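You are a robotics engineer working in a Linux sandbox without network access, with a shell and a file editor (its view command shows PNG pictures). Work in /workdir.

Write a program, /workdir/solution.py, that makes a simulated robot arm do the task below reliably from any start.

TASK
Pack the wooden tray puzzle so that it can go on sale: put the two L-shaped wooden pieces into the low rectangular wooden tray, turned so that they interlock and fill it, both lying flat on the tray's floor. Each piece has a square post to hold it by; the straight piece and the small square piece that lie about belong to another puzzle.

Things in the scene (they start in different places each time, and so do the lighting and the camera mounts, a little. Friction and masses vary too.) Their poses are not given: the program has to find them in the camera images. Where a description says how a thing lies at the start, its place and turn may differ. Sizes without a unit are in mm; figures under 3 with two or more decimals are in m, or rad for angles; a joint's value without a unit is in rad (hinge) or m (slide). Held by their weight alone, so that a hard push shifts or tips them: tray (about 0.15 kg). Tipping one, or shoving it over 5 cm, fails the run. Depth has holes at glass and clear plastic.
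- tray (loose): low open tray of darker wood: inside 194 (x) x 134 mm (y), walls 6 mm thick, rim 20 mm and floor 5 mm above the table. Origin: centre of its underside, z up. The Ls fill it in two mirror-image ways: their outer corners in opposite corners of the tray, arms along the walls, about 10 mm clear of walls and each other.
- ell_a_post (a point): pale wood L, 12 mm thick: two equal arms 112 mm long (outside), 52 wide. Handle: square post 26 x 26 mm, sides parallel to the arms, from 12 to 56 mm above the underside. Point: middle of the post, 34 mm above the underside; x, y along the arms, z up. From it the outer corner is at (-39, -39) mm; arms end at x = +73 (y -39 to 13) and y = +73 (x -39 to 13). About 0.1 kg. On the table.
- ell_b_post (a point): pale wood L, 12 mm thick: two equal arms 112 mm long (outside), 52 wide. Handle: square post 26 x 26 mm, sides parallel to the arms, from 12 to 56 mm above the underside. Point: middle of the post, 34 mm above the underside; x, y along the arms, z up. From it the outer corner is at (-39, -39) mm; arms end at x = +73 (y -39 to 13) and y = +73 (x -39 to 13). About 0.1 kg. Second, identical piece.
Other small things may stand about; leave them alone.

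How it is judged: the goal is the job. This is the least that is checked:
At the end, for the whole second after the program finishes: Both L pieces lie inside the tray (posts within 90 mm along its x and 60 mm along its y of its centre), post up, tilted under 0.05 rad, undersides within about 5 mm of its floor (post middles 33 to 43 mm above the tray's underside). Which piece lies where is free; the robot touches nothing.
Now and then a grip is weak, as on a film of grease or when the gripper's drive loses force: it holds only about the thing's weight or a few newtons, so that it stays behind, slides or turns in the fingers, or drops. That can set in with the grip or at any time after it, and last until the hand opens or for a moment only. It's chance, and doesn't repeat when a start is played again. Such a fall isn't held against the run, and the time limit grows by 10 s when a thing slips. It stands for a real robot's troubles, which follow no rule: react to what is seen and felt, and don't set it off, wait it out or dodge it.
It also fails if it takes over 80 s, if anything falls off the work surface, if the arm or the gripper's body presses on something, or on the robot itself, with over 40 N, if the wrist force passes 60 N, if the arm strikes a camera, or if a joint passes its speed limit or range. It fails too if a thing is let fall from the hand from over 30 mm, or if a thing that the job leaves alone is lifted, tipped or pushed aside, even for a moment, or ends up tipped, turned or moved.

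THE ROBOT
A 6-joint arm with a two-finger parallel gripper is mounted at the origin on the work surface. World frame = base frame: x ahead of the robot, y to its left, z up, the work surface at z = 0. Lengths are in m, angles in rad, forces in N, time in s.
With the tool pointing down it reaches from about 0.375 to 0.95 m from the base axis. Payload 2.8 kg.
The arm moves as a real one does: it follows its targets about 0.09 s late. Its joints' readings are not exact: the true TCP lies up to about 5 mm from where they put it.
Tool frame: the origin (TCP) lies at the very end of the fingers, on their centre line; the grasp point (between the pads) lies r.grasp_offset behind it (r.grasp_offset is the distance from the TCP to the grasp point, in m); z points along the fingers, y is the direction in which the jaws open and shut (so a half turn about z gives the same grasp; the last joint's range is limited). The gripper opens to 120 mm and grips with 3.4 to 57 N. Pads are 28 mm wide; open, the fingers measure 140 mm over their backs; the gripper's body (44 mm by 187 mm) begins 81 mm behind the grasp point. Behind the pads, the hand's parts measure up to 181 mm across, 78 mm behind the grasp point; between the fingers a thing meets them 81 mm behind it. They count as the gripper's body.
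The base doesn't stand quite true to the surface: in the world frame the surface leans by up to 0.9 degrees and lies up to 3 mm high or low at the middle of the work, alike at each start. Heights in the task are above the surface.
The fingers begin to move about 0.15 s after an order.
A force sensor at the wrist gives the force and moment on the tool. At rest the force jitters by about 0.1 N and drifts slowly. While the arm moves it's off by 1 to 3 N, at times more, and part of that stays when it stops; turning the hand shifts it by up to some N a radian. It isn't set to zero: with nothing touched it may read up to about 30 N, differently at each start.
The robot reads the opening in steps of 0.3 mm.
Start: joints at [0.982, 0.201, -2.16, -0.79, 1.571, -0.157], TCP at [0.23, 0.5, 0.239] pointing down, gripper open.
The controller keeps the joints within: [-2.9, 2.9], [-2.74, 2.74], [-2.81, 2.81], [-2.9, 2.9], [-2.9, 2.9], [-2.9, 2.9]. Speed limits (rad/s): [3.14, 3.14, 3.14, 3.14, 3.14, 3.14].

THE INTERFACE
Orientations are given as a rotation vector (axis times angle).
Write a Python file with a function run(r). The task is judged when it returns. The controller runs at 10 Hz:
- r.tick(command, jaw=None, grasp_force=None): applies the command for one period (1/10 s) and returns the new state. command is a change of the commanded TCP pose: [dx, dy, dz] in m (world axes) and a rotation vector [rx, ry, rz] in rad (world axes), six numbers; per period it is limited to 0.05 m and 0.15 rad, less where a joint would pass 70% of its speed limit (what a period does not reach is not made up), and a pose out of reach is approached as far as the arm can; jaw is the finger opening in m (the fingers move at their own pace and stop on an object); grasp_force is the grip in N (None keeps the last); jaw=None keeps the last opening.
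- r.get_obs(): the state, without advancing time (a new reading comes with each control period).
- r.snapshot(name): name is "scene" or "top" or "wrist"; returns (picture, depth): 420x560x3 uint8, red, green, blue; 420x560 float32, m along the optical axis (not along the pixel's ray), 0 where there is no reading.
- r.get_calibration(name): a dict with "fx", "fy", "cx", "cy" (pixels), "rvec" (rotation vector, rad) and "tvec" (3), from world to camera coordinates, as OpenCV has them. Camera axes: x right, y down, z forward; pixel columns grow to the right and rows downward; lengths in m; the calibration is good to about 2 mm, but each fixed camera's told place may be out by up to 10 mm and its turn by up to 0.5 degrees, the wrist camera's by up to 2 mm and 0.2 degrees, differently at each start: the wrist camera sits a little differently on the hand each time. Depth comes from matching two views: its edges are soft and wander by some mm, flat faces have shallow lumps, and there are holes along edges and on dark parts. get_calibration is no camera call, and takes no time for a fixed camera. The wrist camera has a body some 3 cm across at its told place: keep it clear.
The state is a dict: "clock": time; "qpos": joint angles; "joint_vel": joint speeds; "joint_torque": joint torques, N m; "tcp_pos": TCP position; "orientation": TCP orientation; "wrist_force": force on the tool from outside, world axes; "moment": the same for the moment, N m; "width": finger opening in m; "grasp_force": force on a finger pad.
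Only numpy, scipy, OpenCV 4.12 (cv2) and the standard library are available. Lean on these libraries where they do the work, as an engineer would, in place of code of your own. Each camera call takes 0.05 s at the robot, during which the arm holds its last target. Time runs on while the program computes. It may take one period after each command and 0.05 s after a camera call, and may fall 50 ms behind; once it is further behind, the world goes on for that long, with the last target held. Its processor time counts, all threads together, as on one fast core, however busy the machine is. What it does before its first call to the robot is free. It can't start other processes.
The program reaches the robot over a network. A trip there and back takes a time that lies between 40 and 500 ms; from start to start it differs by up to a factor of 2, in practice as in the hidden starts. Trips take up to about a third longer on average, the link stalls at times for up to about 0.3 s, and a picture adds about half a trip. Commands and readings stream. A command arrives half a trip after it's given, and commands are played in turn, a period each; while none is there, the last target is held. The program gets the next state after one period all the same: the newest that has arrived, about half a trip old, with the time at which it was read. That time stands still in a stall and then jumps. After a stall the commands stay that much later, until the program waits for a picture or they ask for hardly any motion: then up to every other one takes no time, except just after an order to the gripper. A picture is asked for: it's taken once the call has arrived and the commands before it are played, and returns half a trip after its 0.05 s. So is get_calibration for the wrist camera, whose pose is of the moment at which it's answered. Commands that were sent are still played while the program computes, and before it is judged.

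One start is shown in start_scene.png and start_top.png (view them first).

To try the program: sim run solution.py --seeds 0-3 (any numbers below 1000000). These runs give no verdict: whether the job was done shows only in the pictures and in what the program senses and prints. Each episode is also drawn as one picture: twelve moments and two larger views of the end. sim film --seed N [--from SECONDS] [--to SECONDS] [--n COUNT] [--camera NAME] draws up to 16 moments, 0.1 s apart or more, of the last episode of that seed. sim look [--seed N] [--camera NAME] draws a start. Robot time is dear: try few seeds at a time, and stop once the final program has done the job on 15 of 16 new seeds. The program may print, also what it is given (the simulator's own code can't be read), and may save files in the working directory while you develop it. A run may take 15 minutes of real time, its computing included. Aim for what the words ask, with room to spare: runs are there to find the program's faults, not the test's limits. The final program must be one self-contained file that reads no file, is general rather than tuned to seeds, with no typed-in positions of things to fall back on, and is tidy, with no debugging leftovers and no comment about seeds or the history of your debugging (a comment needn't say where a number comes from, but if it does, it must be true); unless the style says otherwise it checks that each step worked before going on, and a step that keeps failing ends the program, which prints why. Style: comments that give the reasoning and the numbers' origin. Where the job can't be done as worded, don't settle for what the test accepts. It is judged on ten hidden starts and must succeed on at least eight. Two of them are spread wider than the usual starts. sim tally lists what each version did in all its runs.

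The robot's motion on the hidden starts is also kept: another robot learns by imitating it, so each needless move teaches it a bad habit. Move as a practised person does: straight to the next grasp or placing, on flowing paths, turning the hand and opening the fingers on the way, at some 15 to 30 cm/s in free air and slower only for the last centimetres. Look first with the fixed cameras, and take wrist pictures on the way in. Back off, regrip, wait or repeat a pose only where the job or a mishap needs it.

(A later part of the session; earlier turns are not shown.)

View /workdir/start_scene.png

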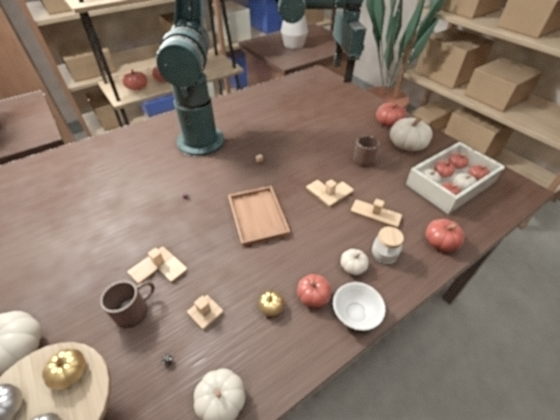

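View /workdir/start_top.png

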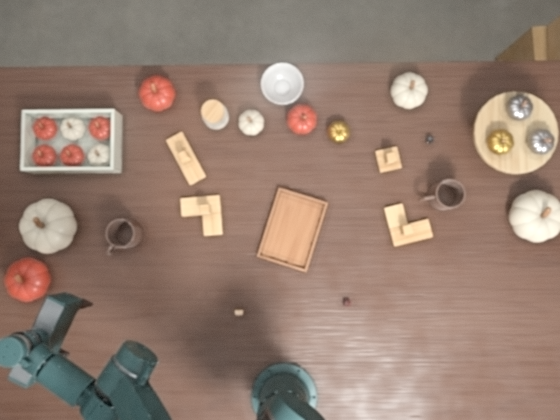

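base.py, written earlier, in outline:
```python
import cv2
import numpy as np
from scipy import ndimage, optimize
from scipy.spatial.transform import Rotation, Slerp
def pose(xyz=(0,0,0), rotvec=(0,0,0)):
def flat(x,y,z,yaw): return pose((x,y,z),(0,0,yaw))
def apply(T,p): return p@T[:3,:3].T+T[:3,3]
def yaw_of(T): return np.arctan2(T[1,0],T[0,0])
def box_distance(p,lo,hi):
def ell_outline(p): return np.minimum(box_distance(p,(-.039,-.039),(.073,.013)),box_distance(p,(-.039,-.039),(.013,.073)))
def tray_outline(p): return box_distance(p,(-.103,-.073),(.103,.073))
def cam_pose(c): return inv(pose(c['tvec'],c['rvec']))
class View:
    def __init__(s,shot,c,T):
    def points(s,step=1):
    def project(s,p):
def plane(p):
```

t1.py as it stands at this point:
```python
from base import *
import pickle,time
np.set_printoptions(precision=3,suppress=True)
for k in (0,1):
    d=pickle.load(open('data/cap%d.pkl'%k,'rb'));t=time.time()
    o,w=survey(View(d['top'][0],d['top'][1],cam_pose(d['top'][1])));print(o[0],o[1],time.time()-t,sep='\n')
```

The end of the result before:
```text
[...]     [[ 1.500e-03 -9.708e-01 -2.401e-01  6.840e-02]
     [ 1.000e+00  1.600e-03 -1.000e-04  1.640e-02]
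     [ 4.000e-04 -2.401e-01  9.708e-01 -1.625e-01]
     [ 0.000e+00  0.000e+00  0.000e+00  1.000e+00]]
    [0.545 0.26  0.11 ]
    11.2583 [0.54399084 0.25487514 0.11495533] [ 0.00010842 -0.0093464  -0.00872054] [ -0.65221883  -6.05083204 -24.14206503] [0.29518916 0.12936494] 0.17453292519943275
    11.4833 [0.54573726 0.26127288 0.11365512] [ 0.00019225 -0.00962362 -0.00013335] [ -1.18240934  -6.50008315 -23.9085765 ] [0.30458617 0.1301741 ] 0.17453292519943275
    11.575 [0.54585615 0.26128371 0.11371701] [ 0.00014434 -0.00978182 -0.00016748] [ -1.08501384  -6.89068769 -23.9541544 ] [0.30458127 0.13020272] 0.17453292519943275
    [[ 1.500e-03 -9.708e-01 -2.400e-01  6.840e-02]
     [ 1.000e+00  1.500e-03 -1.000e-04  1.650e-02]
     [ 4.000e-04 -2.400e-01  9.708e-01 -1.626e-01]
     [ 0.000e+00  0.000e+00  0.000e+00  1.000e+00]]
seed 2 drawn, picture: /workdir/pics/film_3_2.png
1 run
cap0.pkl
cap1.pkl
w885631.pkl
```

```bash
cd /workdir; cat > t2.py <<'E'
from base import *
import pickle,glob
sh,c,tr,el,shots,log=pickle.load(open(glob.glob('data/w*.pkl')[0],'rb'))
rows=[]
for s,cw,o1,o2 in shots:
    v=View(s,cw,cam_pose(cw));P,ok=v.points();w=plane(P[ok][::20]);print(w)
    h=P[...,2]-P[...,:2]@w[:2]-w[2]
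    hh=cv2.applyColorMap(np.clip((h+.004)/.03*255,0,255).astype('uint8'),cv2.COLORMAP_TURBO);hh[~ok]=0
    e=cv2.Canny(s[0],60,120)>0;h2=hh.copy();h2[e]=255
    rows.append(np.vstack([s[0][...,::-1],hh,h2]))
cv2.imwrite('d.png',np.hstack(rows))
for o in log[:6]:print(o['clock'],o['tcp_pos'],o['width'])
E
python3 t2.py
```

View /workdir/d.png

```text
[ 0.01484253  0.01324106 -0.00745954]
[ 0.0039197   0.0174817  -0.00268696]
[ 0.01168344  0.01789641 -0.00781545]
0.725 [0.22924818 0.49809687 0.23481294] 0.12017599999999999
0.825 [0.2292121  0.4980837  0.23476364] 0.12017599999999999
0.9333 [0.22920406 0.49808333 0.23479118] 0.11040799999999999
1.0333 [0.23106403 0.4978287  0.23712174] 0.08435999999999999
1.125 [0.23331243 0.49523857 0.23904694] 0.064528
1.2167 [0.2344761  0.48988406 0.23804931] 0.06068
```

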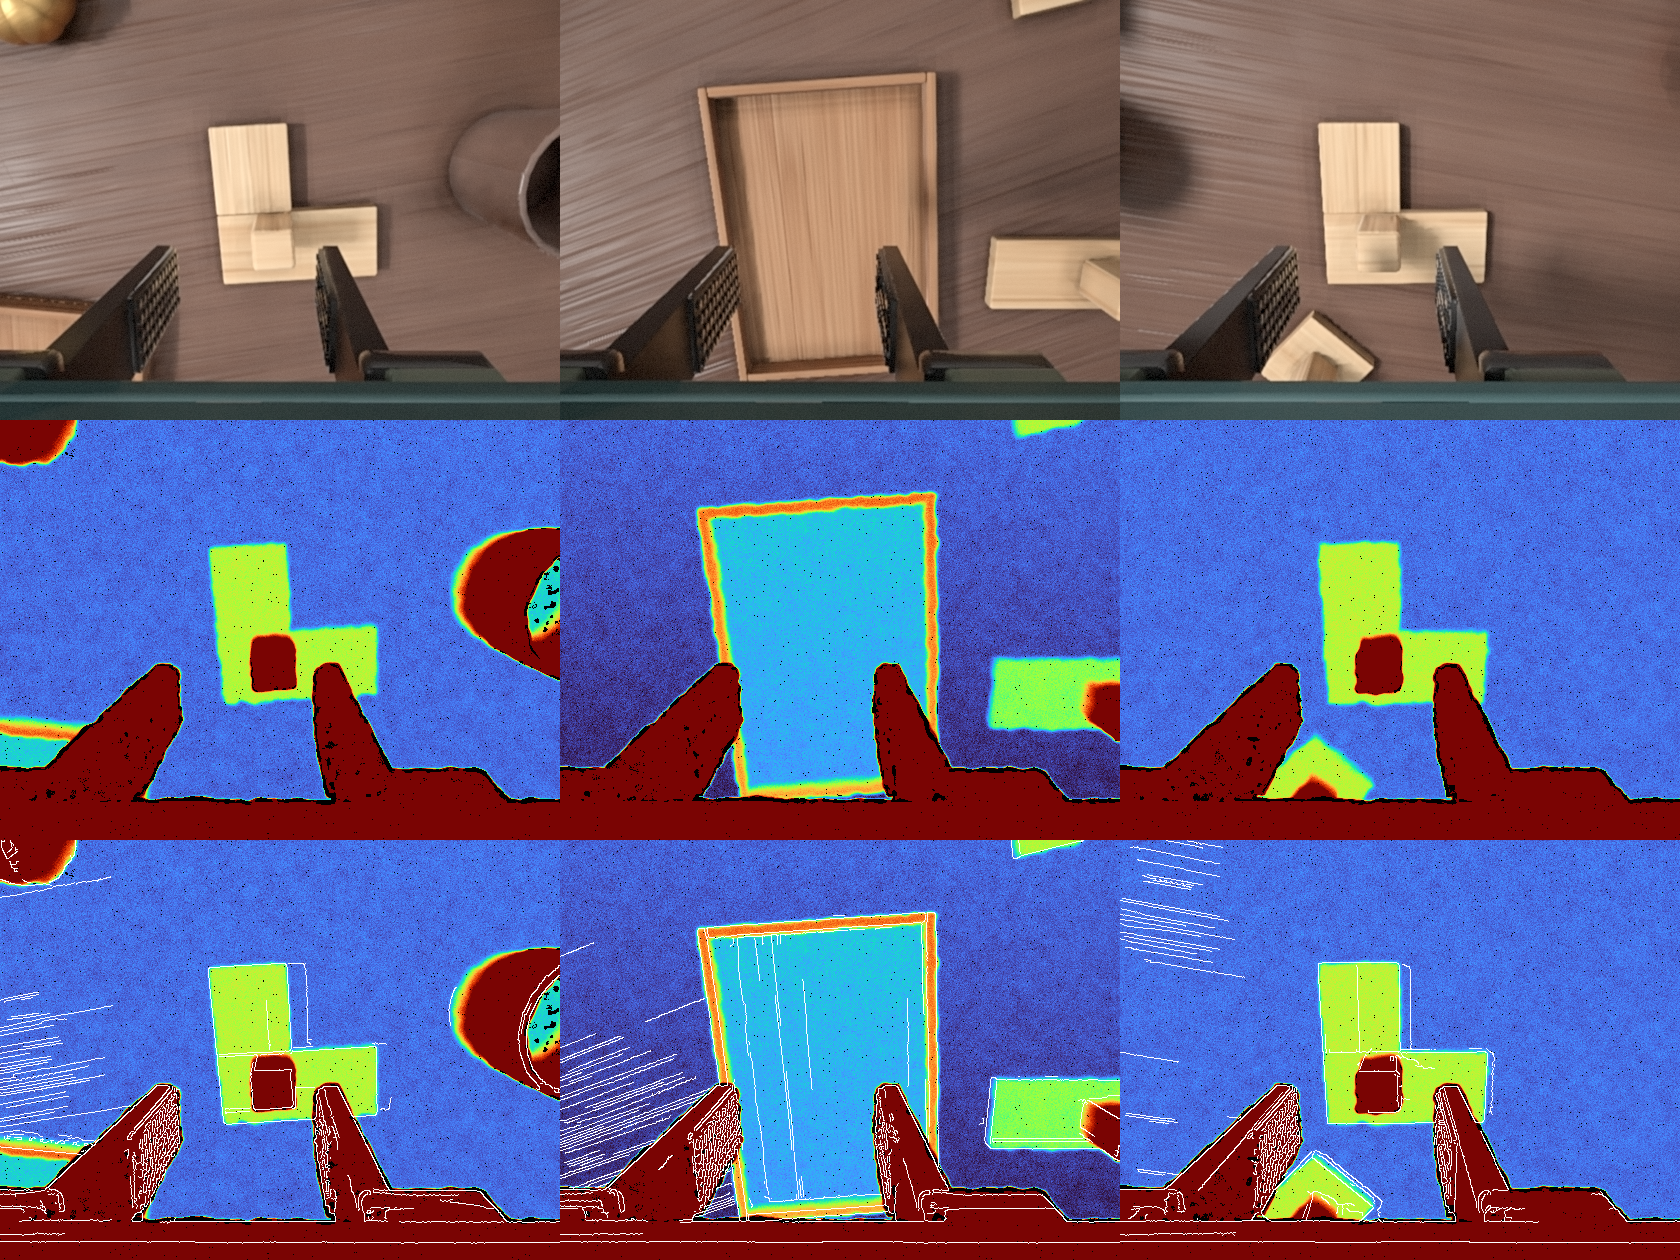

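```bash
cd /workdir; cat > solution.py <<'E'
"""Pack the two L pieces into the tray.

A fixed camera gives the rough layout.  The wrist camera then takes one picture
on the way in to each post and one on the way in to the tray; the latter shows
the held piece and the tray together, so the errors of the camera mount and of
the joint readings cancel.  After every transfer or mishap the next step is
chosen from where the pieces are known to lie.

Poses are 4x4 matrices.  Lengths are in m, angles in rad.
"""
from collections import namedtuple
from functools import lru_cache
from itertools import product

import cv2
import numpy as np
from numpy.linalg import inv, norm
from scipy import ndimage, optimize
from scipy.spatial.transform import Rotation

# ---------------------------------------------------------------- geometry


def pose(xyz=(0, 0, 0), rotvec=(0, 0, 0)):
    """One pose, or a stack of them if xyz or rotvec is a stack."""
    xyz, rotvec = np.broadcast_arrays(np.asarray(xyz, float), np.asarray(rotvec, float))
    T = np.zeros(xyz.shape[:-1] + (4, 4))
    T[..., :3, :3] = Rotation.from_rotvec(rotvec.copy()).as_matrix()
    T[..., :3, 3] = xyz
    T[..., 3, 3] = 1
    return T


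def level(x, y, z, yaw):
    return pose((x, y, z), (0, 0, yaw))


def raised(T, dz):
    return pose((0, 0, dz)) @ T


def apply(T, points):
    """Points (n, 3) moved by one pose, or by each of a stack of poses."""
    return points @ np.swapaxes(T[..., :3, :3], -1, -2) + T[..., None, :3, 3]


def yaw_of(T):
    return np.arctan2(T[1, 0], T[0, 0])


def apart(A, B):
    """Horizontal distance between two poses."""
    return norm(A[:2, 3] - B[:2, 3])


def lattice(*axes):
    return np.array(list(product(*axes)), float)


def steps(reach, step):
    n = round(reach / step)
    return np.arange(-n, n + 1) * step


def wiggles(reach, step, turn, turn_step):
    """All small in-plane displacements on a grid."""
    g = lattice(steps(reach, step), steps(reach, step), [0], [0], [0], steps(turn, turn_step))
    return pose(g[:, :3], g[:, 3:])


def box(p, lo, hi):
    """Signed distance to a box; to its outline from above if lo and hi are 2D."""
    q = [np.maximum(a - p[..., k], p[..., k] - b) for k, (a, b) in enumerate(zip(lo, hi))]
    return np.sqrt(sum(np.maximum(e, 0) ** 2 for e in q)) + np.minimum(np.maximum.reduce(q), 0)


# The things, with the task's sizes.  An L's frame lies on its underside, below
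# the post; the tray's at the centre of its underside.
PLATE, POST_MIDDLE, POST_TOP, POST_WIDTH = 0.012, 0.034, 0.056, 0.026
FLOOR, RIM = 0.005, 0.020


def ell_outline(p):
    return np.minimum(box(p, (-.039, -.039), (.073, .013)), box(p, (-.039, -.039), (.013, .073)))


def post_outline(p):
    return box(p, (-.013, -.013), (.013, .013))


def tray_outline(p):
    return box(p, (-.103, -.073), (.103, .073))


def tray_inside(p):
    return box(p, (-.097, -.067), (.097, .067))


def ell_surface(p):
    return np.minimum(np.maximum(ell_outline(p), p[..., 2] - PLATE),
                      np.maximum(post_outline(p), p[..., 2] - POST_TOP))


def tray_surface(p):
    return np.maximum(np.maximum(tray_outline(p), p[..., 2] - RIM),
                      np.minimum(-tray_inside(p), p[..., 2] - FLOOR))


def polygon(corners, z, spacing):
    """Points along a closed polygon at height z."""
    c = np.array([(x, y, z) for x, y in corners])
    return np.vstack([np.linspace(a, b, round(norm(b - a) / spacing), endpoint=False)
                      for a, b in zip(c, np.roll(c, -1, 0))])


def ell_edge(inset, z, spacing):
    outer, inner, end = -.039 + inset, .013 - inset, .073 - inset
    return polygon([(outer, outer), (end, outer), (end, inner), (inner, inner), (inner, end),
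                    (outer, end)], z, spacing)


ELL_EDGE = ell_edge(0, 0, 0.013)

# A shape is its signed distance and points on its upper faces.  The points keep
# 3 to 4 mm from the edges, where depth is soft.
Shape = namedtuple("Shape", "surface samples")
ELL = Shape(ell_surface, np.vstack([
    [p for p in ell_edge(0.004, PLATE, 0.010) if post_outline(p) > 0.005],
    lattice((-.008, .008), (-.008, .008), [POST_TOP])]))
TRAY = Shape(tray_surface, polygon([(-.1, -.07), (.1, -.07), (.1, .07), (-.1, .07)], RIM, 0.010))

# The four places of an L in the tray: its outer corner 10 mm from two walls puts
# the post at (97 - 10 - 39, 67 - 10 - 39) mm.  Slots n and n + 2 interlock.
SLOTS = [level(-.048, -.018, FLOOR, 0), level(.048, -.018, FLOOR, np.pi / 2),
         level(.048, .018, FLOOR, np.pi), level(-.048, .018, FLOOR, -np.pi / 2)]
LEAST_GAP = 0.004  # room a piece needs all round: a margin over the placing error

# --------------------------------------------------------------- perception

CELL = 0.005  # of the maps, which cover the arm's reach ahead of it
MAP = np.stack(np.meshgrid(np.arange(0.15, 1.0, CELL), np.arange(-0.7, 0.7, CELL), [0.0],
                           indexing="ij"), -1)[:, :, 0]


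def cells(points):
    """Map indices of points."""
    ij = np.rint((points[..., :2] - MAP[0, 0, :2]) / CELL).astype(int)
    return np.clip(ij[..., 0], 0, MAP.shape[0] - 1), np.clip(ij[..., 1], 0, MAP.shape[1] - 1)


def table_z(table, points):
    """Height of the plane table = (dz/dx, dz/dy, z0) at points."""
    return points[..., :2] @ table[:2] + table[2]


def camera_pose(calibration):
    return inv(pose(calibration["tvec"], calibration["rvec"]))


class View:
    """A picture with its points in the world, at half resolution."""

    def __init__(self, shot, calibration, camera):
        self.rgb = shot[0]
        self.depth = cv2.medianBlur(shot[1], 3)[::2, ::2].copy()  # fills one-pixel holes
        self.depth[[0, -1]] = self.depth[:, [0, -1]] = 0  # stands for all outside the picture
        self.focal = np.array([calibration["fx"], calibration["fy"]]) / 2
        self.centre = np.array([calibration["cx"], calibration["cy"]]) / 2
        self.camera = camera
        v, u = np.indices(self.depth.shape)
        rays = np.dstack([(np.dstack([u, v]) - self.centre) / self.focal, np.ones(u.shape)])
        self.points = apply(camera, rays * self.depth[..., None])

    @property
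    def cloud(self):
        return self.points[self.depth > 0]

    def blank(self, mask):
        """Forget the masked pixels and the soft edge around them."""
        self.depth[ndimage.binary_dilation(mask & (self.depth > 0), iterations=2)] = 0

    def pixels(self, in_camera):
        return in_camera[..., :2] / in_camera[..., 2:] * self.focal + self.centre

    def fit_table(self, guess, bands):
        """The table is the lowest large plane near the guess."""
        p = self.cloud[::7]
        h = p[:, 2] - table_z(guess, p)
        near = abs(h) < 0.03
        if near.sum() < 200:
            return guess
        h -= np.percentile(h[near], 20)
        A = np.c_[p[:, :2], np.ones(len(p))]
        for band in bands:
            table = np.linalg.lstsq(A[abs(h) < band], p[abs(h) < band, 2], rcond=None)[0]
            h = p[:, 2] - A @ table
        return table

    def support(self, shape, poses):
        """Shares of the shape's samples that are seen, and that are seen through."""
        q = apply(inv(self.camera) @ poses, shape.samples)
        uv = np.clip(np.rint(self.pixels(q)).astype(int), 0, np.array(self.depth.shape[::-1]) - 1)
        beyond = self.depth[uv[..., 1], uv[..., 0]] - q[..., 2]
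        return np.exp(-(beyond / 0.005) ** 2).mean(-1), (beyond > 0.007).mean(-1)

    def locate(self, shape, guesses):
        """The best guess refined against the depth points, or None if it isn't borne out."""
        seen, through = self.support(shape, guesses)
        # Of equally good guesses take the most central, so a hidden edge can't cause drift.
        off_centre = norm(guesses[:, :3, 3] - guesses[:, :3, 3].mean(0), axis=1)
        T = guesses[np.argmax(seen - through - off_centre)]
        cloud = self.cloud
        cloud = cloud[box(cloud, T[:2, 3] - 0.135, T[:2, 3] + 0.135) < 0]
        for gate in (0.007, 0.004):
            p = apply(inv(T), cloud)
            p = p[p[:, 2] > 0.003]  # not what the thing stands on
            p = p[abs(shape.surface(p)) < gate]
            if len(p) < 200:
                return None
            p = p[::len(p) // 1500 + 1]

            def misfit(x):
                # x is in units of 1 mm and 0.01 rad; its own small weight keeps
                # directions that the picture doesn't fix at the guess.
                moved = apply(pose(x[:3] / 1e3, x[3:] / 1e2), p)
                return np.r_[shape.surface(moved) * 1e3, 0.3 * x]

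            x = optimize.least_squares(misfit, np.zeros(6), loss="soft_l1", max_nfev=7).x
            T = T @ inv(pose(x[:3] / 1e3, x[3:] / 1e2))
        seen, through = self.support(shape, T)
        return T if seen > 0.25 and through < 0.1 * seen else None

    def post_tops(self, table):
        """Centres of small raised patches at about the height of a post's top."""
        h = self.points[..., 2] - table_z(table, self.points)
        labels, count = ndimage.label((self.depth > 0) & (h > 0.04))
        tops = []
        for n in range(1, count + 1):
            p = self.points[labels == n]
            p = p[p[:, 2] > np.percentile(p[:, 2], 90) - 0.008]
            if len(p) > 25 and norm(p.std(0)) < 0.016:  # a 26 mm square spreads 11 mm
                tops.append(np.median(p, 0))
        return tops


# Guesses to try, relative to an expected pose.
NEARBY = wiggles(0.009, 0.003, 0.10, 0.05)
FARTHER = wiggles(0.036, 0.004, 0.20, 0.04)
# Relative to the top of a post: any turn, upright or leaning up to 40 degrees.
UPRIGHT = pose(rotvec=lattice([0], [0], np.radians(range(0, 360, 6)))) @ pose((0, 0, -POST_TOP))
LEANS = pose(rotvec=[w for w in lattice(steps(0.7, 0.1), steps(0.7, 0.1), [0]) if norm(w) < 0.71])
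LEANING = (LEANS[:, None] @ UPRIGHT[::2]).reshape(-1, 4, 4)
# In the tool frame: a piece can slide between the pads and swing about the jaws' axis.
SLIPS = (pose(lattice(steps(0.008, 0.004), [0], np.arange(-0.004, 0.036, 0.004)))[:, None]
         @ pose(rotvec=lattice([0], steps(0.6, 0.06), [0]))).reshape(-1, 4, 4)


def templates(outline, turn):
    """Per 10 degrees: the yaw, a window 18 mm wider than the outline, and its pattern."""
    square = lattice(steps(0.145, CELL), steps(0.145, CELL), [0])
    side = len(steps(0.145, CELL))
    result = []
    for yaw in np.radians(range(0, turn, 10)):
        d = outline(apply(level(0, 0, 0, -yaw), square)).reshape(side, side)
        window = (d < 0.018) / np.sum(d < 0.018)
        pattern = np.clip(0.5 - d / 0.008, 0, 1)
        pattern -= np.sum(pattern * window)
        pattern *= window / np.sqrt(np.sum(pattern ** 2 * window))
        result.append((yaw, window.astype("f4"), pattern.astype("f4")))
    return result


TRAY_TEMPLATES, ELL_TEMPLATES = templates(tray_outline, 180), templates(ell_outline, 360)


def match(image, allowed, shapes, count):
    """Poses of up to count matches, by normalised correlation (blind to the light's level)."""
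    scores = []
    for _, window, pattern in shapes:
        variance = cv2.filter2D(image ** 2, -1, window) - cv2.filter2D(image, -1, window) ** 2
        scores.append(cv2.filter2D(image, -1, pattern) / np.sqrt(variance + 9))  # 9: noise floor
    scores = np.array(scores)
    best, found = scores.max(0) * allowed, []
    # In sample pictures true matches scored about 0.9, and other things under 0.65.
    while len(found) < count and best.max() > 0.68:
        i, j = np.unravel_index(best.argmax(), best.shape)
        k = scores[:, i, j].argmax()
        before, peak, after = scores[:, i, j].take([k - 1, k, k + 1], mode="wrap")
        between = (after - before) / (2 * (2 * peak - before - after) + 1e-9)  # parabola's top
        found.append(level(*MAP[i, j], shapes[k][0] + between * shapes[1][0]))
        best[norm(MAP - MAP[i, j], axis=-1) < 0.06] = 0
    return found


def survey(view):
    """Tray, both Ls and a height map of all else from a fixed camera; None if one is missing.

    Depth at this range is too rough for 12 mm plates, so outlines come from
    colour: the wooden things are yellower than the table.
    """
    table = view.fit_table(np.zeros(3), (0.015, 0.008, 0.005, 0.005))
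    view.blank(view.points[..., 2] > 0.21)  # the arm, whose fingertips start at 0.239
    cloud = view.cloud
    heights = np.zeros(MAP.shape[:2], "f4")
    np.maximum.at(heights, cells(cloud), cloud[:, 2] - table_z(table, cloud))

    plates = np.dstack([MAP[..., :2], table_z(table, MAP) + PLATE])
    uv = 2 * view.pixels(apply(inv(view.camera), plates)).astype("f4")
    yellow = cv2.remap(view.rgb @ np.float32([0.5, 0.5, -1]), uv, None, cv2.INTER_LINEAR,
                       borderMode=cv2.BORDER_REPLICATE)
    tallest = ndimage.maximum_filter(heights, 7)
    trays = match(yellow, tallest < 0.04, TRAY_TEMPLATES, 1)
    pieces = match(yellow, (tallest > 0.025) & (tallest < 0.08), ELL_TEMPLATES, 2)
    if not trays or len(pieces) < 2:
        return None
    for T, outline in ((trays[0], tray_outline), (pieces[0], ell_outline), (pieces[1], ell_outline)):
        heights[outline(apply(inv(T), MAP)) < 0.01] = 0
    # Widened by 20 mm for the camera's told pose; under 15 mm is mostly noise.
    return trays[0], pieces, ndimage.maximum_filter(heights * (heights > 0.015), 9)


# ------------------------------------------------------------------- motion

PERIOD = 0.1
SPEED, ACCELERATION = 0.27, 0.8
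CREEP = 0.04  # speed where contact may come: readings arrive some tenths of a second late
# Path length counts a radian as 0.2 m, which keeps turns under the 1.5 rad/s allowed.
WEIGHTS = np.array([1, 1, 1, 0.2, 0.2, 0.2])
INNER_REACH = 0.40  # the arm reaches no closer than about 0.375
DOWN = pose(rotvec=(np.pi, 0, 0))

OPEN = 0.056  # 15 mm to spare on each side of a post
GRIP = 15.0  # N: ample for 0.1 kg, yet light, so that a jammed post slides in the pads
BUMP = 8.0  # N: well above the 1 to 3 N by which the force reading is off in motion
CLEARANCE = 0.022  # above things in passing

# Lowest points of the hand in the tool frame: fingertips, gripper's body, camera.
HAND = np.vstack([lattice((-.014, .014), (-.038, 0, .038), [0]),
                  lattice((-.022, .022), np.linspace(-.094, .094, 7), [-.089]),
                  lattice((.053, .083), (0, .03), [-.147])])


def neutral_yaw(T):
    """The hand's yaw at which the last joint is at zero.

    The start pose shows that the TCP lies 0.086 to the left of the arm's plane.
    """
    return np.arctan2(T[1, 3], T[0, 3]) - np.arcsin(0.086 / norm(T[:2, 3]))


def to_coords(T):
    """Hand pose as (x, y, z, lean x, lean y, yaw).

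    The yaw is kept within a half turn of neutral, so that a straight line in
    these coordinates never takes the last joint through its limit.
    """
    upright = T @ DOWN
    axis = np.cross((0, 0, 1), upright[:3, 2])
    lean = axis * np.arcsin(min(norm(axis), 1)) / max(norm(axis), 1e-9)
    yaw, neutral = yaw_of(pose(rotvec=-lean) @ upright), neutral_yaw(T)
    return np.r_[T[:3, 3], lean[:2], neutral + (yaw - neutral + np.pi) % (2 * np.pi) - np.pi]


def from_coords(q):
    return pose(q[..., :3], q[..., 3:] * (1, 1, 0)) @ pose(rotvec=q[..., 3:] * (0, 0, 1)) @ DOWN


def arc_length(path):
    return np.r_[0, np.cumsum(norm(np.diff(path, axis=0) * WEIGHTS, axis=1))]


def resample(path, at, new):
    return np.column_stack([np.interp(new, at, column) for column in path.T])


def trajectory(waypoints, creep):
    """A pose per period along the rounded path, the last `creep` metres slowly."""
    s = arc_length(waypoints)
    path = resample(waypoints, s, np.linspace(0, s[-1], 200))
    # Mirroring the path through its ends keeps them in place while corners are rounded.
    padded = np.pad(path, ((80, 80), (0, 0)), "reflect", reflect_type="odd")
    path = ndimage.gaussian_filter1d(padded, 200 * 0.012 / max(s[-1], 0.15), axis=0)[80:-80]
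    s = arc_length(path)
    done = (s[1:] + s[:-1]) / 2
    left = s[-1] - done
    speed = np.minimum(SPEED, np.sqrt(2 * ACCELERATION * np.minimum(done, left)) + 1e-6)
    if creep:
        speed = np.minimum(speed, np.sqrt(CREEP ** 2 + ACCELERATION * np.maximum(left - creep, 0)))
    t = np.r_[0, np.cumsum(np.diff(s) / speed)]
    q = resample(path, t, np.linspace(0, t[-1], int(t[-1] / PERIOD) + 2))
    # Soft start and stop: the arm is then at rest when a picture follows.
    q = np.pad(q, ((1, 2), (0, 0)), "edge")
    return from_coords(0.2 * q[:-2] + 0.6 * q[1:-1] + 0.2 * q[2:])


def track(start, goal, bow):
    """Hand coordinates from start to goal, bent sideways by bow and kept within reach."""
    s = np.linspace(0, 1, 25)[:, None]
    q = start + s * (goal - start)
    dx, dy = (goal - start)[:2]
    q[:, :2] += bow * np.sin(np.pi * s) * np.array([-dy, dx]) / max(np.hypot(dx, dy), 0.15)
    radius = norm(q[:, :2], axis=1, keepdims=True)
    q[:, :2] *= np.maximum(1, min(INNER_REACH, radius[0, 0], radius[-1, 0]) / radius)
    return q


def taut(z):
    """The lowest single arch that stays at or above the heights z."""
    slopes = optimize.isotonic_regression(np.diff(z), increasing=False).x
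    return z[0] + np.r_[0, np.cumsum(slopes)]


class Mishap(Exception):
    """A step went wrong in a way that a fresh look can mend."""


class Bump(Mishap):
    """The hand or its load met something."""


class Failure(Exception):
    """The job can't go on."""


class Arm:
    """Streams paths to the robot and watches the grip and the wrist force."""

    def __init__(self, robot):
        self.robot = robot
        self.lens = robot.get_calibration("wrist")
        self.sync()
        self.mount = inv(self.sensed) @ camera_pose(self.lens)
        self.jaw = None
        self.holding = False

    @property
    def sensed(self):
        return pose(self.state["tcp_pos"], self.state["orientation"])

    def sync(self):
        """At rest: count further moves from where the hand really is."""
        self.state = self.robot.get_obs()
        self.target = self.sensed

    def step(self, T):
        turn = Rotation.from_matrix(T[:3, :3] @ self.target[:3, :3].T).as_rotvec()
        self.state = self.robot.tick(np.r_[T[:3, 3] - self.target[:3, 3], turn], self.jaw, GRIP)
        self.target = T
        self.check_grip()

    def check_grip(self):
        if self.holding and self.state["width"] < POST_WIDTH - 0.006:
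            raise Mishap("the piece slipped out of the fingers")

    def follow(self, waypoints, creep=0.0):
        """Go through waypoints (coordinates); a creeping end is guarded by the wrist force."""
        at_rest = self.state["wrist_force"][2]
        for T in trajectory(np.vstack([to_coords(self.target), waypoints]), creep):
            self.step(T)
            if creep and self.state["wrist_force"][2] - at_rest > BUMP:
                raise Bump("the hand met something on the way down")

    def wait_for(self, condition):
        """Hold still until the readings meet the condition, for 2 s at most."""
        for _ in range(20):
            if condition():
                return True
            self.step(self.target)
        return False

    def close(self):
        self.jaw = 0.0
        closed = self.wait_for(lambda: self.state["width"] < POST_WIDTH + 0.002)
        if not closed:
            raise Mishap("the fingers did not close on the post")
        self.holding = True

    def open(self):
        self.jaw, self.holding = OPEN, False
        if not self.wait_for(lambda: self.state["width"] > POST_WIDTH + 0.004):
            raise Failure("the gripper does not open")

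    def look(self):
        """A wrist picture without the hand's own parts."""
        shot = self.robot.snapshot("wrist")
        self.sync()
        view = View(shot, self.lens, self.sensed @ self.mount)
        x, y, z = np.moveaxis(apply(inv(self.sensed), view.points), -1, 0)
        fingers = (z < 0.003) & (abs(x) < 0.022) & (abs(y) > self.state["width"] / 2 + 0.001)
        view.blank(fingers | (z < -0.06))
        return view


# ------------------------------------------------------------------ the job

LOOK_HEIGHT = 0.115  # of the TCP: the whole L is in view, with 6 cm left to correct the aim
CARRY_HEIGHT = 0.085  # of the TCP: a piece that has slid to the pads' end still clears the rim
# The picture over the tray is taken with the piece this far above its place:
# clear of the rim, yet so low that if it slips down its post stays between the
# pads.  The fingers then can't snap shut above the post and be driven onto it.
HOVER = 0.031
BOWS = (0.0, -0.04, 0.04, -0.08, 0.08)
ATTEMPTS = 7  # transfers: two for the job, the rest for mishaps


class Packer:
    def __init__(self, robot):
        for name in ("top", "scene"):
            calibration = robot.get_calibration(name)
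            found = survey(View(robot.snapshot(name), calibration, camera_pose(calibration)))
            if found:
                break
        else:
            raise Failure("the fixed cameras don't show the tray and both L pieces")
        self.tray, self.pieces, self.clutter = found
        self.homes = list(self.pieces)  # free spots, should a piece have to wait outside
        self.table = np.zeros(3)
        self.shift = None  # what the wrist camera adds to the fixed camera's positions
        self.in_sight = set()  # pieces measured from where the hand now stands
        self.arm = Arm(robot)
        # The four ways to hold the post, a little below its middle: more pad to slide along.
        height = POST_MIDDLE - 0.002 - robot.grasp_offset
        self.grips = [level(0, 0, height, k * np.pi / 2) @ DOWN for k in range(4)]

    # ---- what lies where

    def height(self, T):
        return T[2, 3] - table_z(self.table, T[:3, 3])

    def at_height(self, T, height):
        return raised(T, height - self.height(T))

    def on_table(self, T):
        """T laid flat on the table."""
        lean = (self.table[1], -self.table[0], 0)
        return self.at_height(pose(T[:3, 3], lean) @ level(0, 0, 0, yaw_of(T)), 0)

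    def over_tray(self, i):
        return tray_inside(apply(inv(self.tray) @ self.pieces[i], ELL_EDGE)).min() < -0.002

    def packed(self, i):
        """Flat on the tray's floor.  A piece caught on the other or the rim is 12 mm higher."""
        edge = apply(inv(self.tray) @ self.pieces[i], ELL_EDGE)
        return tray_inside(edge).max() < 0.003 and abs(edge[:, 2] - FLOOR).max() < 0.004

    def room(self, i, n):
        """Best pose for piece i at slot n, midway between walls and other piece, and its gap."""
        poses = SLOTS[n] @ NEARBY
        edge = apply(poses, ELL_EDGE)
        gap = -tray_inside(edge).max(1)
        if self.over_tray(1 - i):
            other = inv(self.pieces[1 - i]) @ self.tray
            gap = np.minimum(gap, ell_outline(apply(other, edge)).min(1))
        # Leave the regular place only for a clear gain.
        best = np.argmax(gap - 0.5 * norm(edge - apply(SLOTS[n], ELL_EDGE), axis=-1).max(1))
        return self.tray @ poses[best], gap[best]

    def look(self):
        view = self.arm.look()
        self.table = view.fit_table(self.table, (0.003, 0.002, 0.0015))
        return view

    def update_tray(self, view):
        for guesses in (NEARBY, FARTHER):
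            T = view.locate(TRAY, self.on_table(self.tray) @ guesses)
            if T is not None:
                self.tray = T
                return True
        return False

    def update_piece(self, view, i, reach):
        """Find piece i where it is expected, or else by a post within reach of there."""
        expected, other = self.pieces[i], self.pieces[1 - i]

        def guesses():
            if self.shift is not None:
                yield expected @ NEARBY
            tops = [pose(p) for p in view.post_tops(self.table)]
            tops = sorted((T for T in tops if apart(T, expected) < reach),
                          key=lambda T: apart(T, expected))
            yield from (top @ turns for turns in (UPRIGHT, LEANING) for top in tops)

        for candidates in guesses():
            T = view.locate(ELL, candidates)
            if T is not None and norm(T[:3, 3] - other[:3, 3]) > POST_WIDTH:
                self.pieces[i] = T
                self.in_sight.add(i)
                return True
        return False

    def register(self, i, expected):
        """Carry the first close measurement over to all that the fixed camera found."""
        self.shift = np.r_[self.pieces[i][:2, 3] - expected[:2, 3], 0]
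        self.tray = self.on_table(pose(self.shift) @ self.tray)
        self.pieces[1 - i] = self.on_table(pose(self.shift) @ self.pieces[1 - i])
        self.homes = list(self.pieces)
        self.clutter = ndimage.shift(self.clutter, self.shift[:2] / CELL, order=0)

    # ---- paths

    def skyline(self, points, carried):
        """Height above the table of what stands at points, the carried piece apart."""
        h = np.maximum(self.clutter[cells(points)],
                       RIM * (tray_outline(apply(inv(self.tray), points)) < 0.015))
        for i in {0, 1} - {carried}:
            top = self.pieces[i] @ pose((0, 0, POST_TOP))
            near = norm(points[..., :2] - top[:2, 3], axis=-1) < 0.035
            h = np.maximum(h, near * self.height(top))
        return h

    def shortfall(self, poses, outline, carried):
        """How far each hand pose must rise for the outline to clear what is below."""
        p = apply(poses, outline)
        return (self.skyline(p, carried) + table_z(self.table, p) + CLEARANCE - p[..., 2]).max(-1)

    def route(self, start, goal, carried=None, held=None):
        """Cost and waypoints of the best arch between two hand poses."""
        start, goal = to_coords(start), to_coords(goal)
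        load = np.empty((0, 3)) if carried is None else apply(held, ELL_EDGE[::2])
        routes = []
        for bow in BOWS if len(load) else BOWS[:1]:
            q = track(start, goal, bow)
            poses = from_coords(q)
            lift = np.maximum(self.shortfall(poses, np.vstack([HAND, load]), carried), 0)
            # A piece may slip at any time, so prefer not to carry it over other things.
            exposure = np.any(self.clutter[cells(apply(poses, load))] > 0, axis=1).mean()
            if len(load):  # climb at 45 degrees to the carrying height
                cruise = CARRY_HEIGHT + table_z(self.table, q)
                lift = np.maximum(lift, np.minimum(cruise, q[0, 2] + arc_length(q)) - q[:, 2])
            q[:, 2] = taut(q[:, 2] + lift)
            routes.append((arc_length(np.vstack([start, q, goal]))[-1] + 0.4 * exposure, q))
        return min(routes, key=lambda route: route[0])

    def travel(self, goal, carried=None, held=None, approach=0.0, creep=0.0):
        """One flowing move: up out of the last place, across, and in along the fingers."""
        start = self.arm.target
        # The fingers leave a post (36 mm deep in them) straight up, with or without it.
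        if self.height(start) < CARRY_HEIGHT - 0.01:
            start = raised(start, 0.04)
        waypoints = self.route(start, goal @ pose((0, 0, -approach)), carried, held)[1]
        self.in_sight.clear()
        self.arm.follow(np.vstack([waypoints, to_coords(goal)]) if approach else waypoints, creep)

    # ---- choosing the next transfer

    def plan(self, choices):
        """The (piece, slot, grip) that gets the job done with the least motion.

        Slot None stands for the piece's first place on the table.
        """
        @lru_cache(None)
        def leg(i, n, k):
            grip = self.grips[k]
            pick = self.pieces[i] @ grip
            drop = (self.homes[i] if n is None else self.tray @ SLOTS[n]) @ grip
            cost = self.route(raised(pick, 0.04), raised(drop, 0.055), i, inv(grip))[0]
            for T in (pick, drop):
                cost += 20 * max(self.shortfall(T, HAND[6:], i), 0)  # room for the body
                cost += 10 * (abs(to_coords(T)[5] - neutral_yaw(T)) > 2.6)  # joint ends at 2.9
            # With the camera towards the far end of the tray, the piece hides the near
            # end wall and the far one is out of view.
            if n is not None and (SLOTS[n] @ grip)[0, 0] * SLOTS[n][0, 3] < -0.01:
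                cost += 2
            return cost, to_coords(pick), to_coords(drop)

        def total(hand, i, n, k, last):
            cost, pick, drop = leg(i, n, k)
            cost += norm((pick - hand) * WEIGHTS)
            if last or n is None or self.over_tray(1 - i):
                return cost
            return cost + min(total(drop, 1 - i, (n + 2) % 4, m, True) for m in range(4))

        hand = to_coords(self.arm.target)
        i, n, k = min(((i, n, k) for i, n in choices for k in range(4)),
                      key=lambda choice: total(hand, *choice, False))
        return i, n, self.grips[k]

    def choices(self):
        """The (piece, slot) pairs that make sense next."""
        over = sorted(filter(self.over_tray, (0, 1)), key=lambda i: self.pieces[i][2, 3])
        if not over:
            return list(product((0, 1), range(4)))
        low, other = over[0], 1 - over[0]
        if self.packed(low):
            free = [(other, n) for n in range(4) if self.room(other, n)[1] > LEAST_GAP]
            if free:
                return free
        # The lower piece must be put right; a piece on top of it has to make way first.
        return [(other, None)] if other in over else [(low, n) for n in range(4)]

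    # ---- steps

    def pick(self, i, grip):
        """Grasp piece i by its post; returns its pose in the tool frame."""
        self.arm.jaw = OPEN
        if i in self.in_sight:
            self.travel(self.pieces[i] @ grip, approach=0.045, creep=0.005)
        else:
            expected = self.pieces[i]
            self.travel(self.at_height(self.on_table(expected) @ grip, LOOK_HEIGHT))
            if not self.update_piece(self.look(), i, 0.05):
                raise Mishap("the piece is not where it was expected")
            if self.shift is None:
                self.register(i, expected)
            # The aim is corrected while the fingertips are still above the post.
            goal = self.pieces[i] @ grip
            self.arm.follow([to_coords(goal @ pose((0, 0, -0.05))), to_coords(goal)], creep=0.005)
        self.arm.close()
        return inv(grip)

    def lower(self, goal, held):
        """Lower the held piece to goal; False if it meets something too early."""
        arm, hand = self.arm, goal @ inv(held)
        waypoints = [to_coords(hand)]
        off = apply(inv(goal) @ arm.target @ held, ELL_EDGE) - ELL_EDGE
        if norm(off[:, :2], axis=1).max() > LEAST_GAP / 2:  # line up above the rim first
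            waypoints.insert(0, to_coords(raised(hand, RIM - FLOOR + 0.008)))
        at_rest = arm.state["wrist_force"][2]

        def above():
            return arm.sensed[2, 3] - hand[2, 3]

        try:
            arm.follow(waypoints, creep=RIM - FLOOR)
            arm.wait_for(lambda: above() < 0.0015 or arm.state["wrist_force"][2] - at_rest > BUMP)
        except Bump:
            pass  # the height tells whether it was the floor
        return above() < 0.004

    def place(self, i, n, held):
        """Carry the held piece to slot n (None: to its spot on the table) and let go."""
        arm = self.arm
        goal = self.homes[i] if n is None else self.room(i, n)[0]
        self.travel(raised(goal, HOVER) @ inv(held), i, held, approach=0.024)
        for _ in range(3):
            view = self.look()
            arm.check_grip()
            seen = view.locate(ELL, arm.sensed @ SLIPS @ held)
            if seen is None:
                print("The piece can't be made out in the hand; going by the grasp.")
            else:
                held = inv(arm.sensed) @ seen
            if n is not None:
                if not self.update_tray(view):
                    print("The tray isn't where it was; putting the piece back.")
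                    self.place(i, None, held)
                    return self.find_tray()
                if self.over_tray(1 - i):
                    self.update_piece(view, 1 - i, 0.05)
                goal, gap = self.room(i, n)
                if gap < LEAST_GAP or (self.over_tray(1 - i) and not self.packed(1 - i)):
                    print("The other piece is in the way; putting this one back.")
                    return self.place(i, None, held)
            if self.lower(goal, held):
                self.pieces[i] = goal
                self.in_sight.clear()
                return arm.open()
            print("The piece met something on the way down; lifting it for another look.")
            arm.follow([to_coords(raised(goal, HOVER) @ inv(held))])
        self.pieces[i] = goal
        self.place_failed(i)

    def place_failed(self, i):
        raise Failure("the piece does not go down into its place")

    def overlook(self, T, height):
        """A wrist picture from above T, the hand upright and turned as it is."""
        self.travel(self.at_height(level(*T[:3, 3], yaw_of(self.arm.target)) @ DOWN, height))
        return self.look()

    def find_tray(self):
        if not self.update_tray(self.overlook(self.tray, 0.2)):
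            raise Failure("the tray can't be found")

    def find_piece(self, i):
        """Look for a lost piece, and at whatever it may have knocked."""
        # A second, higher look from the side sees past the fingers.
        aside = self.arm.target[:3, 0] * -0.06
        for offset, height in (((0, 0, 0), 0.15), (aside, 0.24)):
            view = self.overlook(pose(offset) @ self.pieces[i], height)
            if apart(self.tray, self.pieces[i]) < 0.2:
                self.update_tray(view)
            self.update_piece(view, 1 - i, 0.03)
            if self.update_piece(view, i, 0.25):
                return
        raise Failure("a piece is lost, or lies so that its post can't be grasped from above")

    def inspect(self):
        """Withdraw the hand and measure tray and pieces."""
        view = self.overlook(self.arm.target, 0.14)
        self.update_tray(view)
        for i in [i for i in (0, 1) if not self.update_piece(view, i, 0.05)]:
            self.find_piece(i)

    def transfer(self):
        i, n, grip = self.plan(self.choices())
        try:
            self.place(i, n, self.pick(i, grip))
        except Mishap as mishap:
            print(f"Mishap: {mishap}.")
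            if self.arm.holding:  # it fell about where the hand was when the fingers shut
                self.pieces[i] = self.on_table(self.arm.sensed @ inv(grip))
            self.arm.jaw, self.arm.holding = OPEN, False
            self.find_piece(i)

    def pack(self):
        for _ in range(ATTEMPTS):
            self.transfer()
            if self.packed(0) and self.packed(1) and self.in_sight != {0, 1}:
                self.inspect()
            if self.packed(0) and self.packed(1):
                return
        raise Failure(f"the pieces are not packed after {ATTEMPTS} transfers")


def run(r):
    try:
        Packer(r).pack()
        print("Both pieces lie flat and interlocked in the tray.")
    except Failure as failure:
        print(f"Stopped: {failure}.")
E
cat > harness.py <<'E'

# ======== development harness ========
import pickle as _pk, time as _t
np.set_printoptions(precision=1, suppress=True, linewidth=160)
FAULT = None
class _R:
    def __init__(s,r): s.r=r; s.grasp_offset=r.grasp_offset; s.log=[]; s.shots=[]; s.cal={}; s.hook=None
    def tick(s,c,jaw=None,f=None):
        if s.hook: c,jaw,f=s.hook(s,c,jaw,f)
        o=s.r.tick(c,jaw,f); s.log.append((np.array(c),jaw,o)); return o
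    def get_obs(s): return s.r.get_obs()
    def get_calibration(s,n): s.cal[n]=s.r.get_calibration(n); return s.cal[n]
    def snapshot(s,n):
        x=s.r.snapshot(n); s.shots.append([n,x,s.r.get_obs(),[]]); return x
def _d(T): return '%s %s'%(T[:3,3]*1e3,np.degrees(Rotation.from_matrix(T[:3,:3]).as_rotvec()))
_run=run
def run(r):
    R=_R(r); R.hook=FAULT; P={}
    loc=View.locate
    def locate(s,shape,g):
        T=loc(s,shape,g); R.shots[-1][3].append(('E' if shape is ELL else 'T',T,s.camera))
        if T is None: print('   %.1f no fit'%r.get_obs()['clock'],'E' if shape is ELL else 'T',len(g))
        return T
    View.locate=locate
    pl=Packer.plan
    def plan(s,c):
        P['p']=s; x=pl(s,c); print(' %.1f plan'%r.get_obs()['clock'],x[0],x[1],round(np.degrees(yaw_of(x[2]))),'shift',None if s.shift is None else s.shift*1e3); return x
    Packer.plan=plan
    lo=Packer.lower
    def lower(s,goal,held):
        e=min((held@g for g in s.grips),key=lambda T:-np.trace(T)); f=s.arm.state['wrist_force'][2]
        d=inv(goal)@s.arm.target@held; x=lo(s,goal,held)
        print('   inhand',_d(e),'| corr',_d(d),'| dF %.1f'%(s.arm.state['wrist_force'][2]-f),x); return x
    Packer.lower=lower
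    try: _run(R)
    finally:
        if 'p' in P:
            s=P['p']
            for p in s.pieces:
                print('   final',_d(min((inv(S)@inv(s.tray)@p for S in SLOTS),key=lambda T:-np.trace(T))))
        name='/workdir/data/r%d.pkl'%int(_t.time()*1000%1e8); print('  ',name)
        _pk.dump((R.log,R.shots,R.cal),open(name,'wb'))
E
cat > t3.py <<'E'
from solution import *
import pickle,glob,time
np.set_printoptions(precision=4,suppress=True)
sh,c,tr,el,shots,log=pickle.load(open(glob.glob('data/w*.pkl')[0],'rb'))
class R:
    grasp_offset=.0115;k=0
    def get_calibration(s,n): return c if n=='top' else shots[0][1]
    def snapshot(s,n): return sh if n=='top' else shots[s.k][0]
    def get_obs(s): return shots[s.k][3]
r=R();t=time.time();p=Packer(r);print('survey',time.time()-t);t=time.time()
print(p.plan(p.choices())[:2],time.time()-t)
cv2.imwrite('d.png',cv2.resize(cv2.applyColorMap(np.clip(p.clutter/.13*255,0,255).astype('uint8'),cv2.COLORMAP_TURBO)[::-1,::-1],None,fx=3,fy=3,interpolation=0))
print('mug',p.clutter[cells(np.array([.6,-.47,0]))])
for k in range(3):
    r.k=k;t=time.time();v=p.look();print('look',time.time()-t,p.table);t=time.time()
    if k==0:print('tallest',np.percentile(v.cloud[:,2]-table_z(p.table,v.cloud),99.9))
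    if k==1: a=p.tray;ok=p.update_tray(v);b=p.tray
    else:
        i=int(np.argmin([apart(q,p.arm.sensed) for q in p.pieces]));a=p.pieces[i];ok=p.update_piece(v,i,.05);b=p.pieces[i]
        if k==0:p.register(i,a)
    print(ok,time.time()-t,a[:3,3],yaw_of(a),b[:3,3],yaw_of(b),b[:3,2],p.height(b),v.support(TRAY if k==1 else ELL,b))
for k in (0,1):
    d=pickle.load(open('data/cap%d.pkl'%k,'rb'))
    for n in ('top','scene'):
        f=survey(View(d[n][0],d[n][1],camera_pose(d[n][1])));print(n,f and [(T[:2,3],round(yaw_of(T),2)) for T in [f[0]]+f[1]])
E
python3 -c "import scipy;print(scipy.__version__)"; OMP_NUM_THREADS=1 python3 t3.py
```

View /workdir/d.png

```text
1.16.1
survey 0.4972348213195801
(0, 2) 0.06751251220703125
mug 0.070604175
look 0.004894733428955078 [ 0.0157  0.0129 -0.0082]
tallest 0.16386059207030373
True 0.01931142807006836 [ 0.58  -0.325  0.   ] -1.7448008462279179 [ 0.5701 -0.3312 -0.0035] -1.6873871185233338 [-0.0169 -0.0135  0.9998] -3.801457854840564e-05 (np.float64(0.9258707697143375), np.float64(0.0))
look 0.005000591278076172 [ 0.013   0.0132 -0.0091]
True 0.01410222053527832 [ 0.4451 -0.1312 -0.0029] 2.84012367508842 [ 0.4432 -0.1257 -0.005 ] 2.8568724991482313 [-0.0134 -0.0136  0.9998] 1.9012731861907557e-05 (np.float64(0.7461947133844676), np.float64(0.0))
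look 0.004395484924316406 [ 0.012   0.0178 -0.008 ]
True 0.017022132873535156 [0.5351 0.2538 0.0035] -1.3802098244631829 [0.5376 0.2594 0.0031] -1.3908995660532455 [-0.013  -0.0197  0.9997] 5.5919953562645706e-05 (np.float64(0.9160591433506132), np.float64(0.0))
top [(array([0.58 , 0.025]), np.float64(0.33)), (array([0.53, 0.31]), np.float64(-1.45)), (array([0.665, 0.215]), np.float64(0.5))]
scene [(array([0.59, 0.01]), np.float64(0.32)), (array([0.675, 0.2  ]), np.float64(0.48)), (array([0.545, 0.3  ]), np.float64(-1.53))]
top [(array([0.495, 0.095]), np.float64(2.8)), (array([ 0.505, -0.37 ]), np.float64(1.12)), (array([0.6  , 0.225]), np.float64(-0.66))]
scene [(array([0.48 , 0.095]), np.float64(2.8)), (array([ 0.495, -0.37 ]), np.float64(1.12)), (array([0.59 , 0.215]), np.float64(-0.54))]
```

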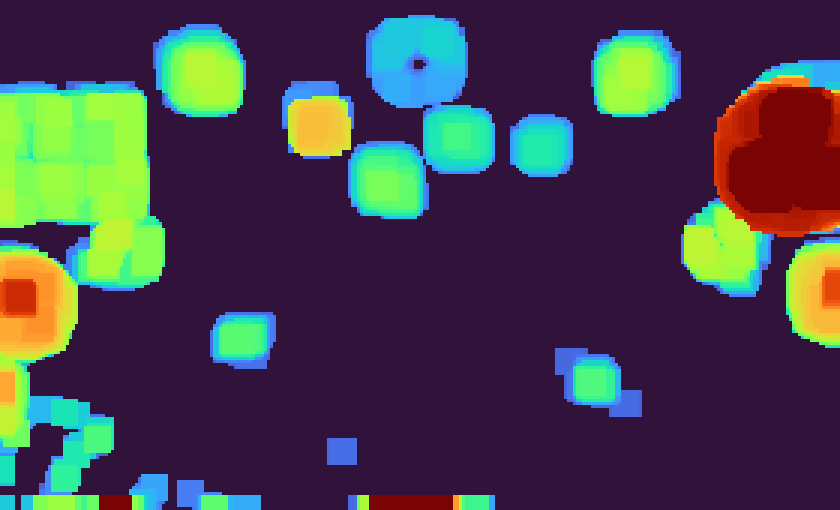

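```bash
cd /workdir; python3 - <<'E'
s=open('solution.py').read()
a=s.index('def templates(');b=s.index('    best, found = scores.max(0)')
s=s[:a]+'''TEMPLATE_STEP = np.radians(10)


def templates(outline, turn):
    """Spectra, for each yaw, of a window 18 mm wider than the outline and of its pattern."""
    offsets = np.fft.ifftshift(MAP - MAP[MAP.shape[0] // 2, MAP.shape[1] // 2], axes=(0, 1))
    windows, patterns = [], []
    for k in range(round(turn / TEMPLATE_STEP)):
        d = outline(apply(level(0, 0, 0, -k * TEMPLATE_STEP), offsets))
        window = (d < 0.018) / np.sum(d < 0.018)
        pattern = np.clip(0.5 - d / 0.008, 0, 1)
        pattern -= np.sum(pattern * window)
        windows.append(window)
        patterns.append(pattern * window / np.sqrt(np.sum(pattern ** 2 * window)))
    return fft.rfft2(np.float32(windows)).conj(), fft.rfft2(np.float32(patterns)).conj()


TRAY_TEMPLATES, ELL_TEMPLATES = templates(tray_outline, np.pi), templates(ell_outline, 2 * np.pi)


def match(image, allowed, spectra, count):
    """Poses of up to count matches, by normalised correlation (blind to the light's level)."""
    def correlate(values, kernels):
        return fft.irfft2(fft.rfft2(values) * kernels, image.shape)

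    windows, patterns = spectra
    variance = correlate(image ** 2, windows) - correlate(image, windows) ** 2
    scores = correlate(image, patterns) / np.sqrt(variance + 9)  # 9: a floor for blank areas
'''+s[b:]
s=s.replace("shapes[k][0] + between * shapes[1][0]","(k + between) * TEMPLATE_STEP")
s=s.replace("from scipy import ndimage","from scipy import fft, ndimage")
s=s.replace("np.arange(0.15, 1.0, CELL), np.arange(-0.7, 0.7, CELL), [0.0],","0.12 + CELL * np.arange(180), CELL * np.arange(-144, 144), [0.0],")
s=s.replace('''    def blank(self, mask):
        """Forget the masked pixels and the soft edge around them."""
        self.depth[ndimage.binary_dilation(mask & (self.depth > 0), iterations=2)] = 0''','''    def blank(self, mask, border):
        """Forget the masked pixels and a border of soft edge around them."""
        self.depth[ndimage.binary_dilation(mask & (self.depth > 0), iterations=border)] = 0''')
s=s.replace("> 0.21)  # the arm","> 0.21, 5)  # the arm").replace("(z < -0.06))","(z < -0.06), 2)")
s=s.replace('''table_z(table, cloud))

''','''table_z(table, cloud))
    heights[[0, -1]] = heights[:, [0, -1]] = 0  # the border collects all that is off the map

''')
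open('solution.py','w').write(s)
s=open('t3.py').read()
s=s.replace("    if k==1: a=","""    if k==0:
        h=v.points[...,2]-table_z(p.table,v.points);hh=cv2.applyColorMap(np.clip(h/.13*255,0,255).astype('uint8'),cv2.COLORMAP_TURBO);hh[v.depth==0]=0;cv2.imwrite('e.png',cv2.resize(hh,None,fx=3,fy=3,interpolation=0));print('mug',np.percentile(h[50:130,230:][v.depth[50:130,230:]>0],99.5))
    if k==1: a=""")
open('t3.py','w').write(s)
E
OMP_NUM_THREADS=1 python3 t3.py
```

View /workdir/e.png

```text
survey 0.05006241798400879
(0, 2) 0.06494569778442383
mug 0.070604175
look 0.004477977752685547 [ 0.0157  0.0129 -0.0082]
tallest 0.16386059207030373
mug 0.08518738019593373
True 0.025477170944213867 [ 0.58  -0.325  0.   ] -1.7448016917132947 [ 0.5701 -0.3312 -0.0035] -1.6873871185233338 [-0.0169 -0.0135  0.9998] -3.801457854840564e-05 (np.float64(0.9258707697143375), np.float64(0.0))
look 0.004194974899291992 [ 0.013   0.0132 -0.0091]
True 0.013986825942993164 [ 0.4451 -0.1312 -0.0029] 2.8401245280626686 [ 0.4432 -0.1257 -0.005 ] 2.856872502473152 [-0.0134 -0.0136  0.9998] 1.901274024548958e-05 (np.float64(0.7461947128830768), np.float64(0.0))
look 0.004250764846801758 [ 0.012   0.0178 -0.008 ]
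True 0.016309738159179688 [0.5351 0.2538 0.0035] -1.380208584048364 [0.5376 0.2594 0.0031] -1.3908995603058012 [-0.013  -0.0197  0.9997] 5.5919957907501344e-05 (np.float64(0.9160591434929414), np.float64(0.0))
top [(array([0.58 , 0.025]), np.float64(0.33)), (array([0.53, 0.31]), np.float64(-1.45)), (array([0.665, 0.215]), np.float64(0.5))]
scene [(array([0.59, 0.01]), np.float64(0.32)), (array([0.675, 0.2  ]), np.float64(0.48)), (array([0.545, 0.3  ]), np.float64(-1.53))]
top [(array([0.495, 0.095]), np.float64(2.8)), (array([ 0.505, -0.37 ]), np.float64(1.12)), (array([0.6  , 0.225]), np.float64(-0.66))]
scene [(array([0.48 , 0.095]), np.float64(2.8)), (array([ 0.495, -0.37 ]), np.float64(1.12)), (array([0.59 , 0.215]), np.float64(-0.54))]
```

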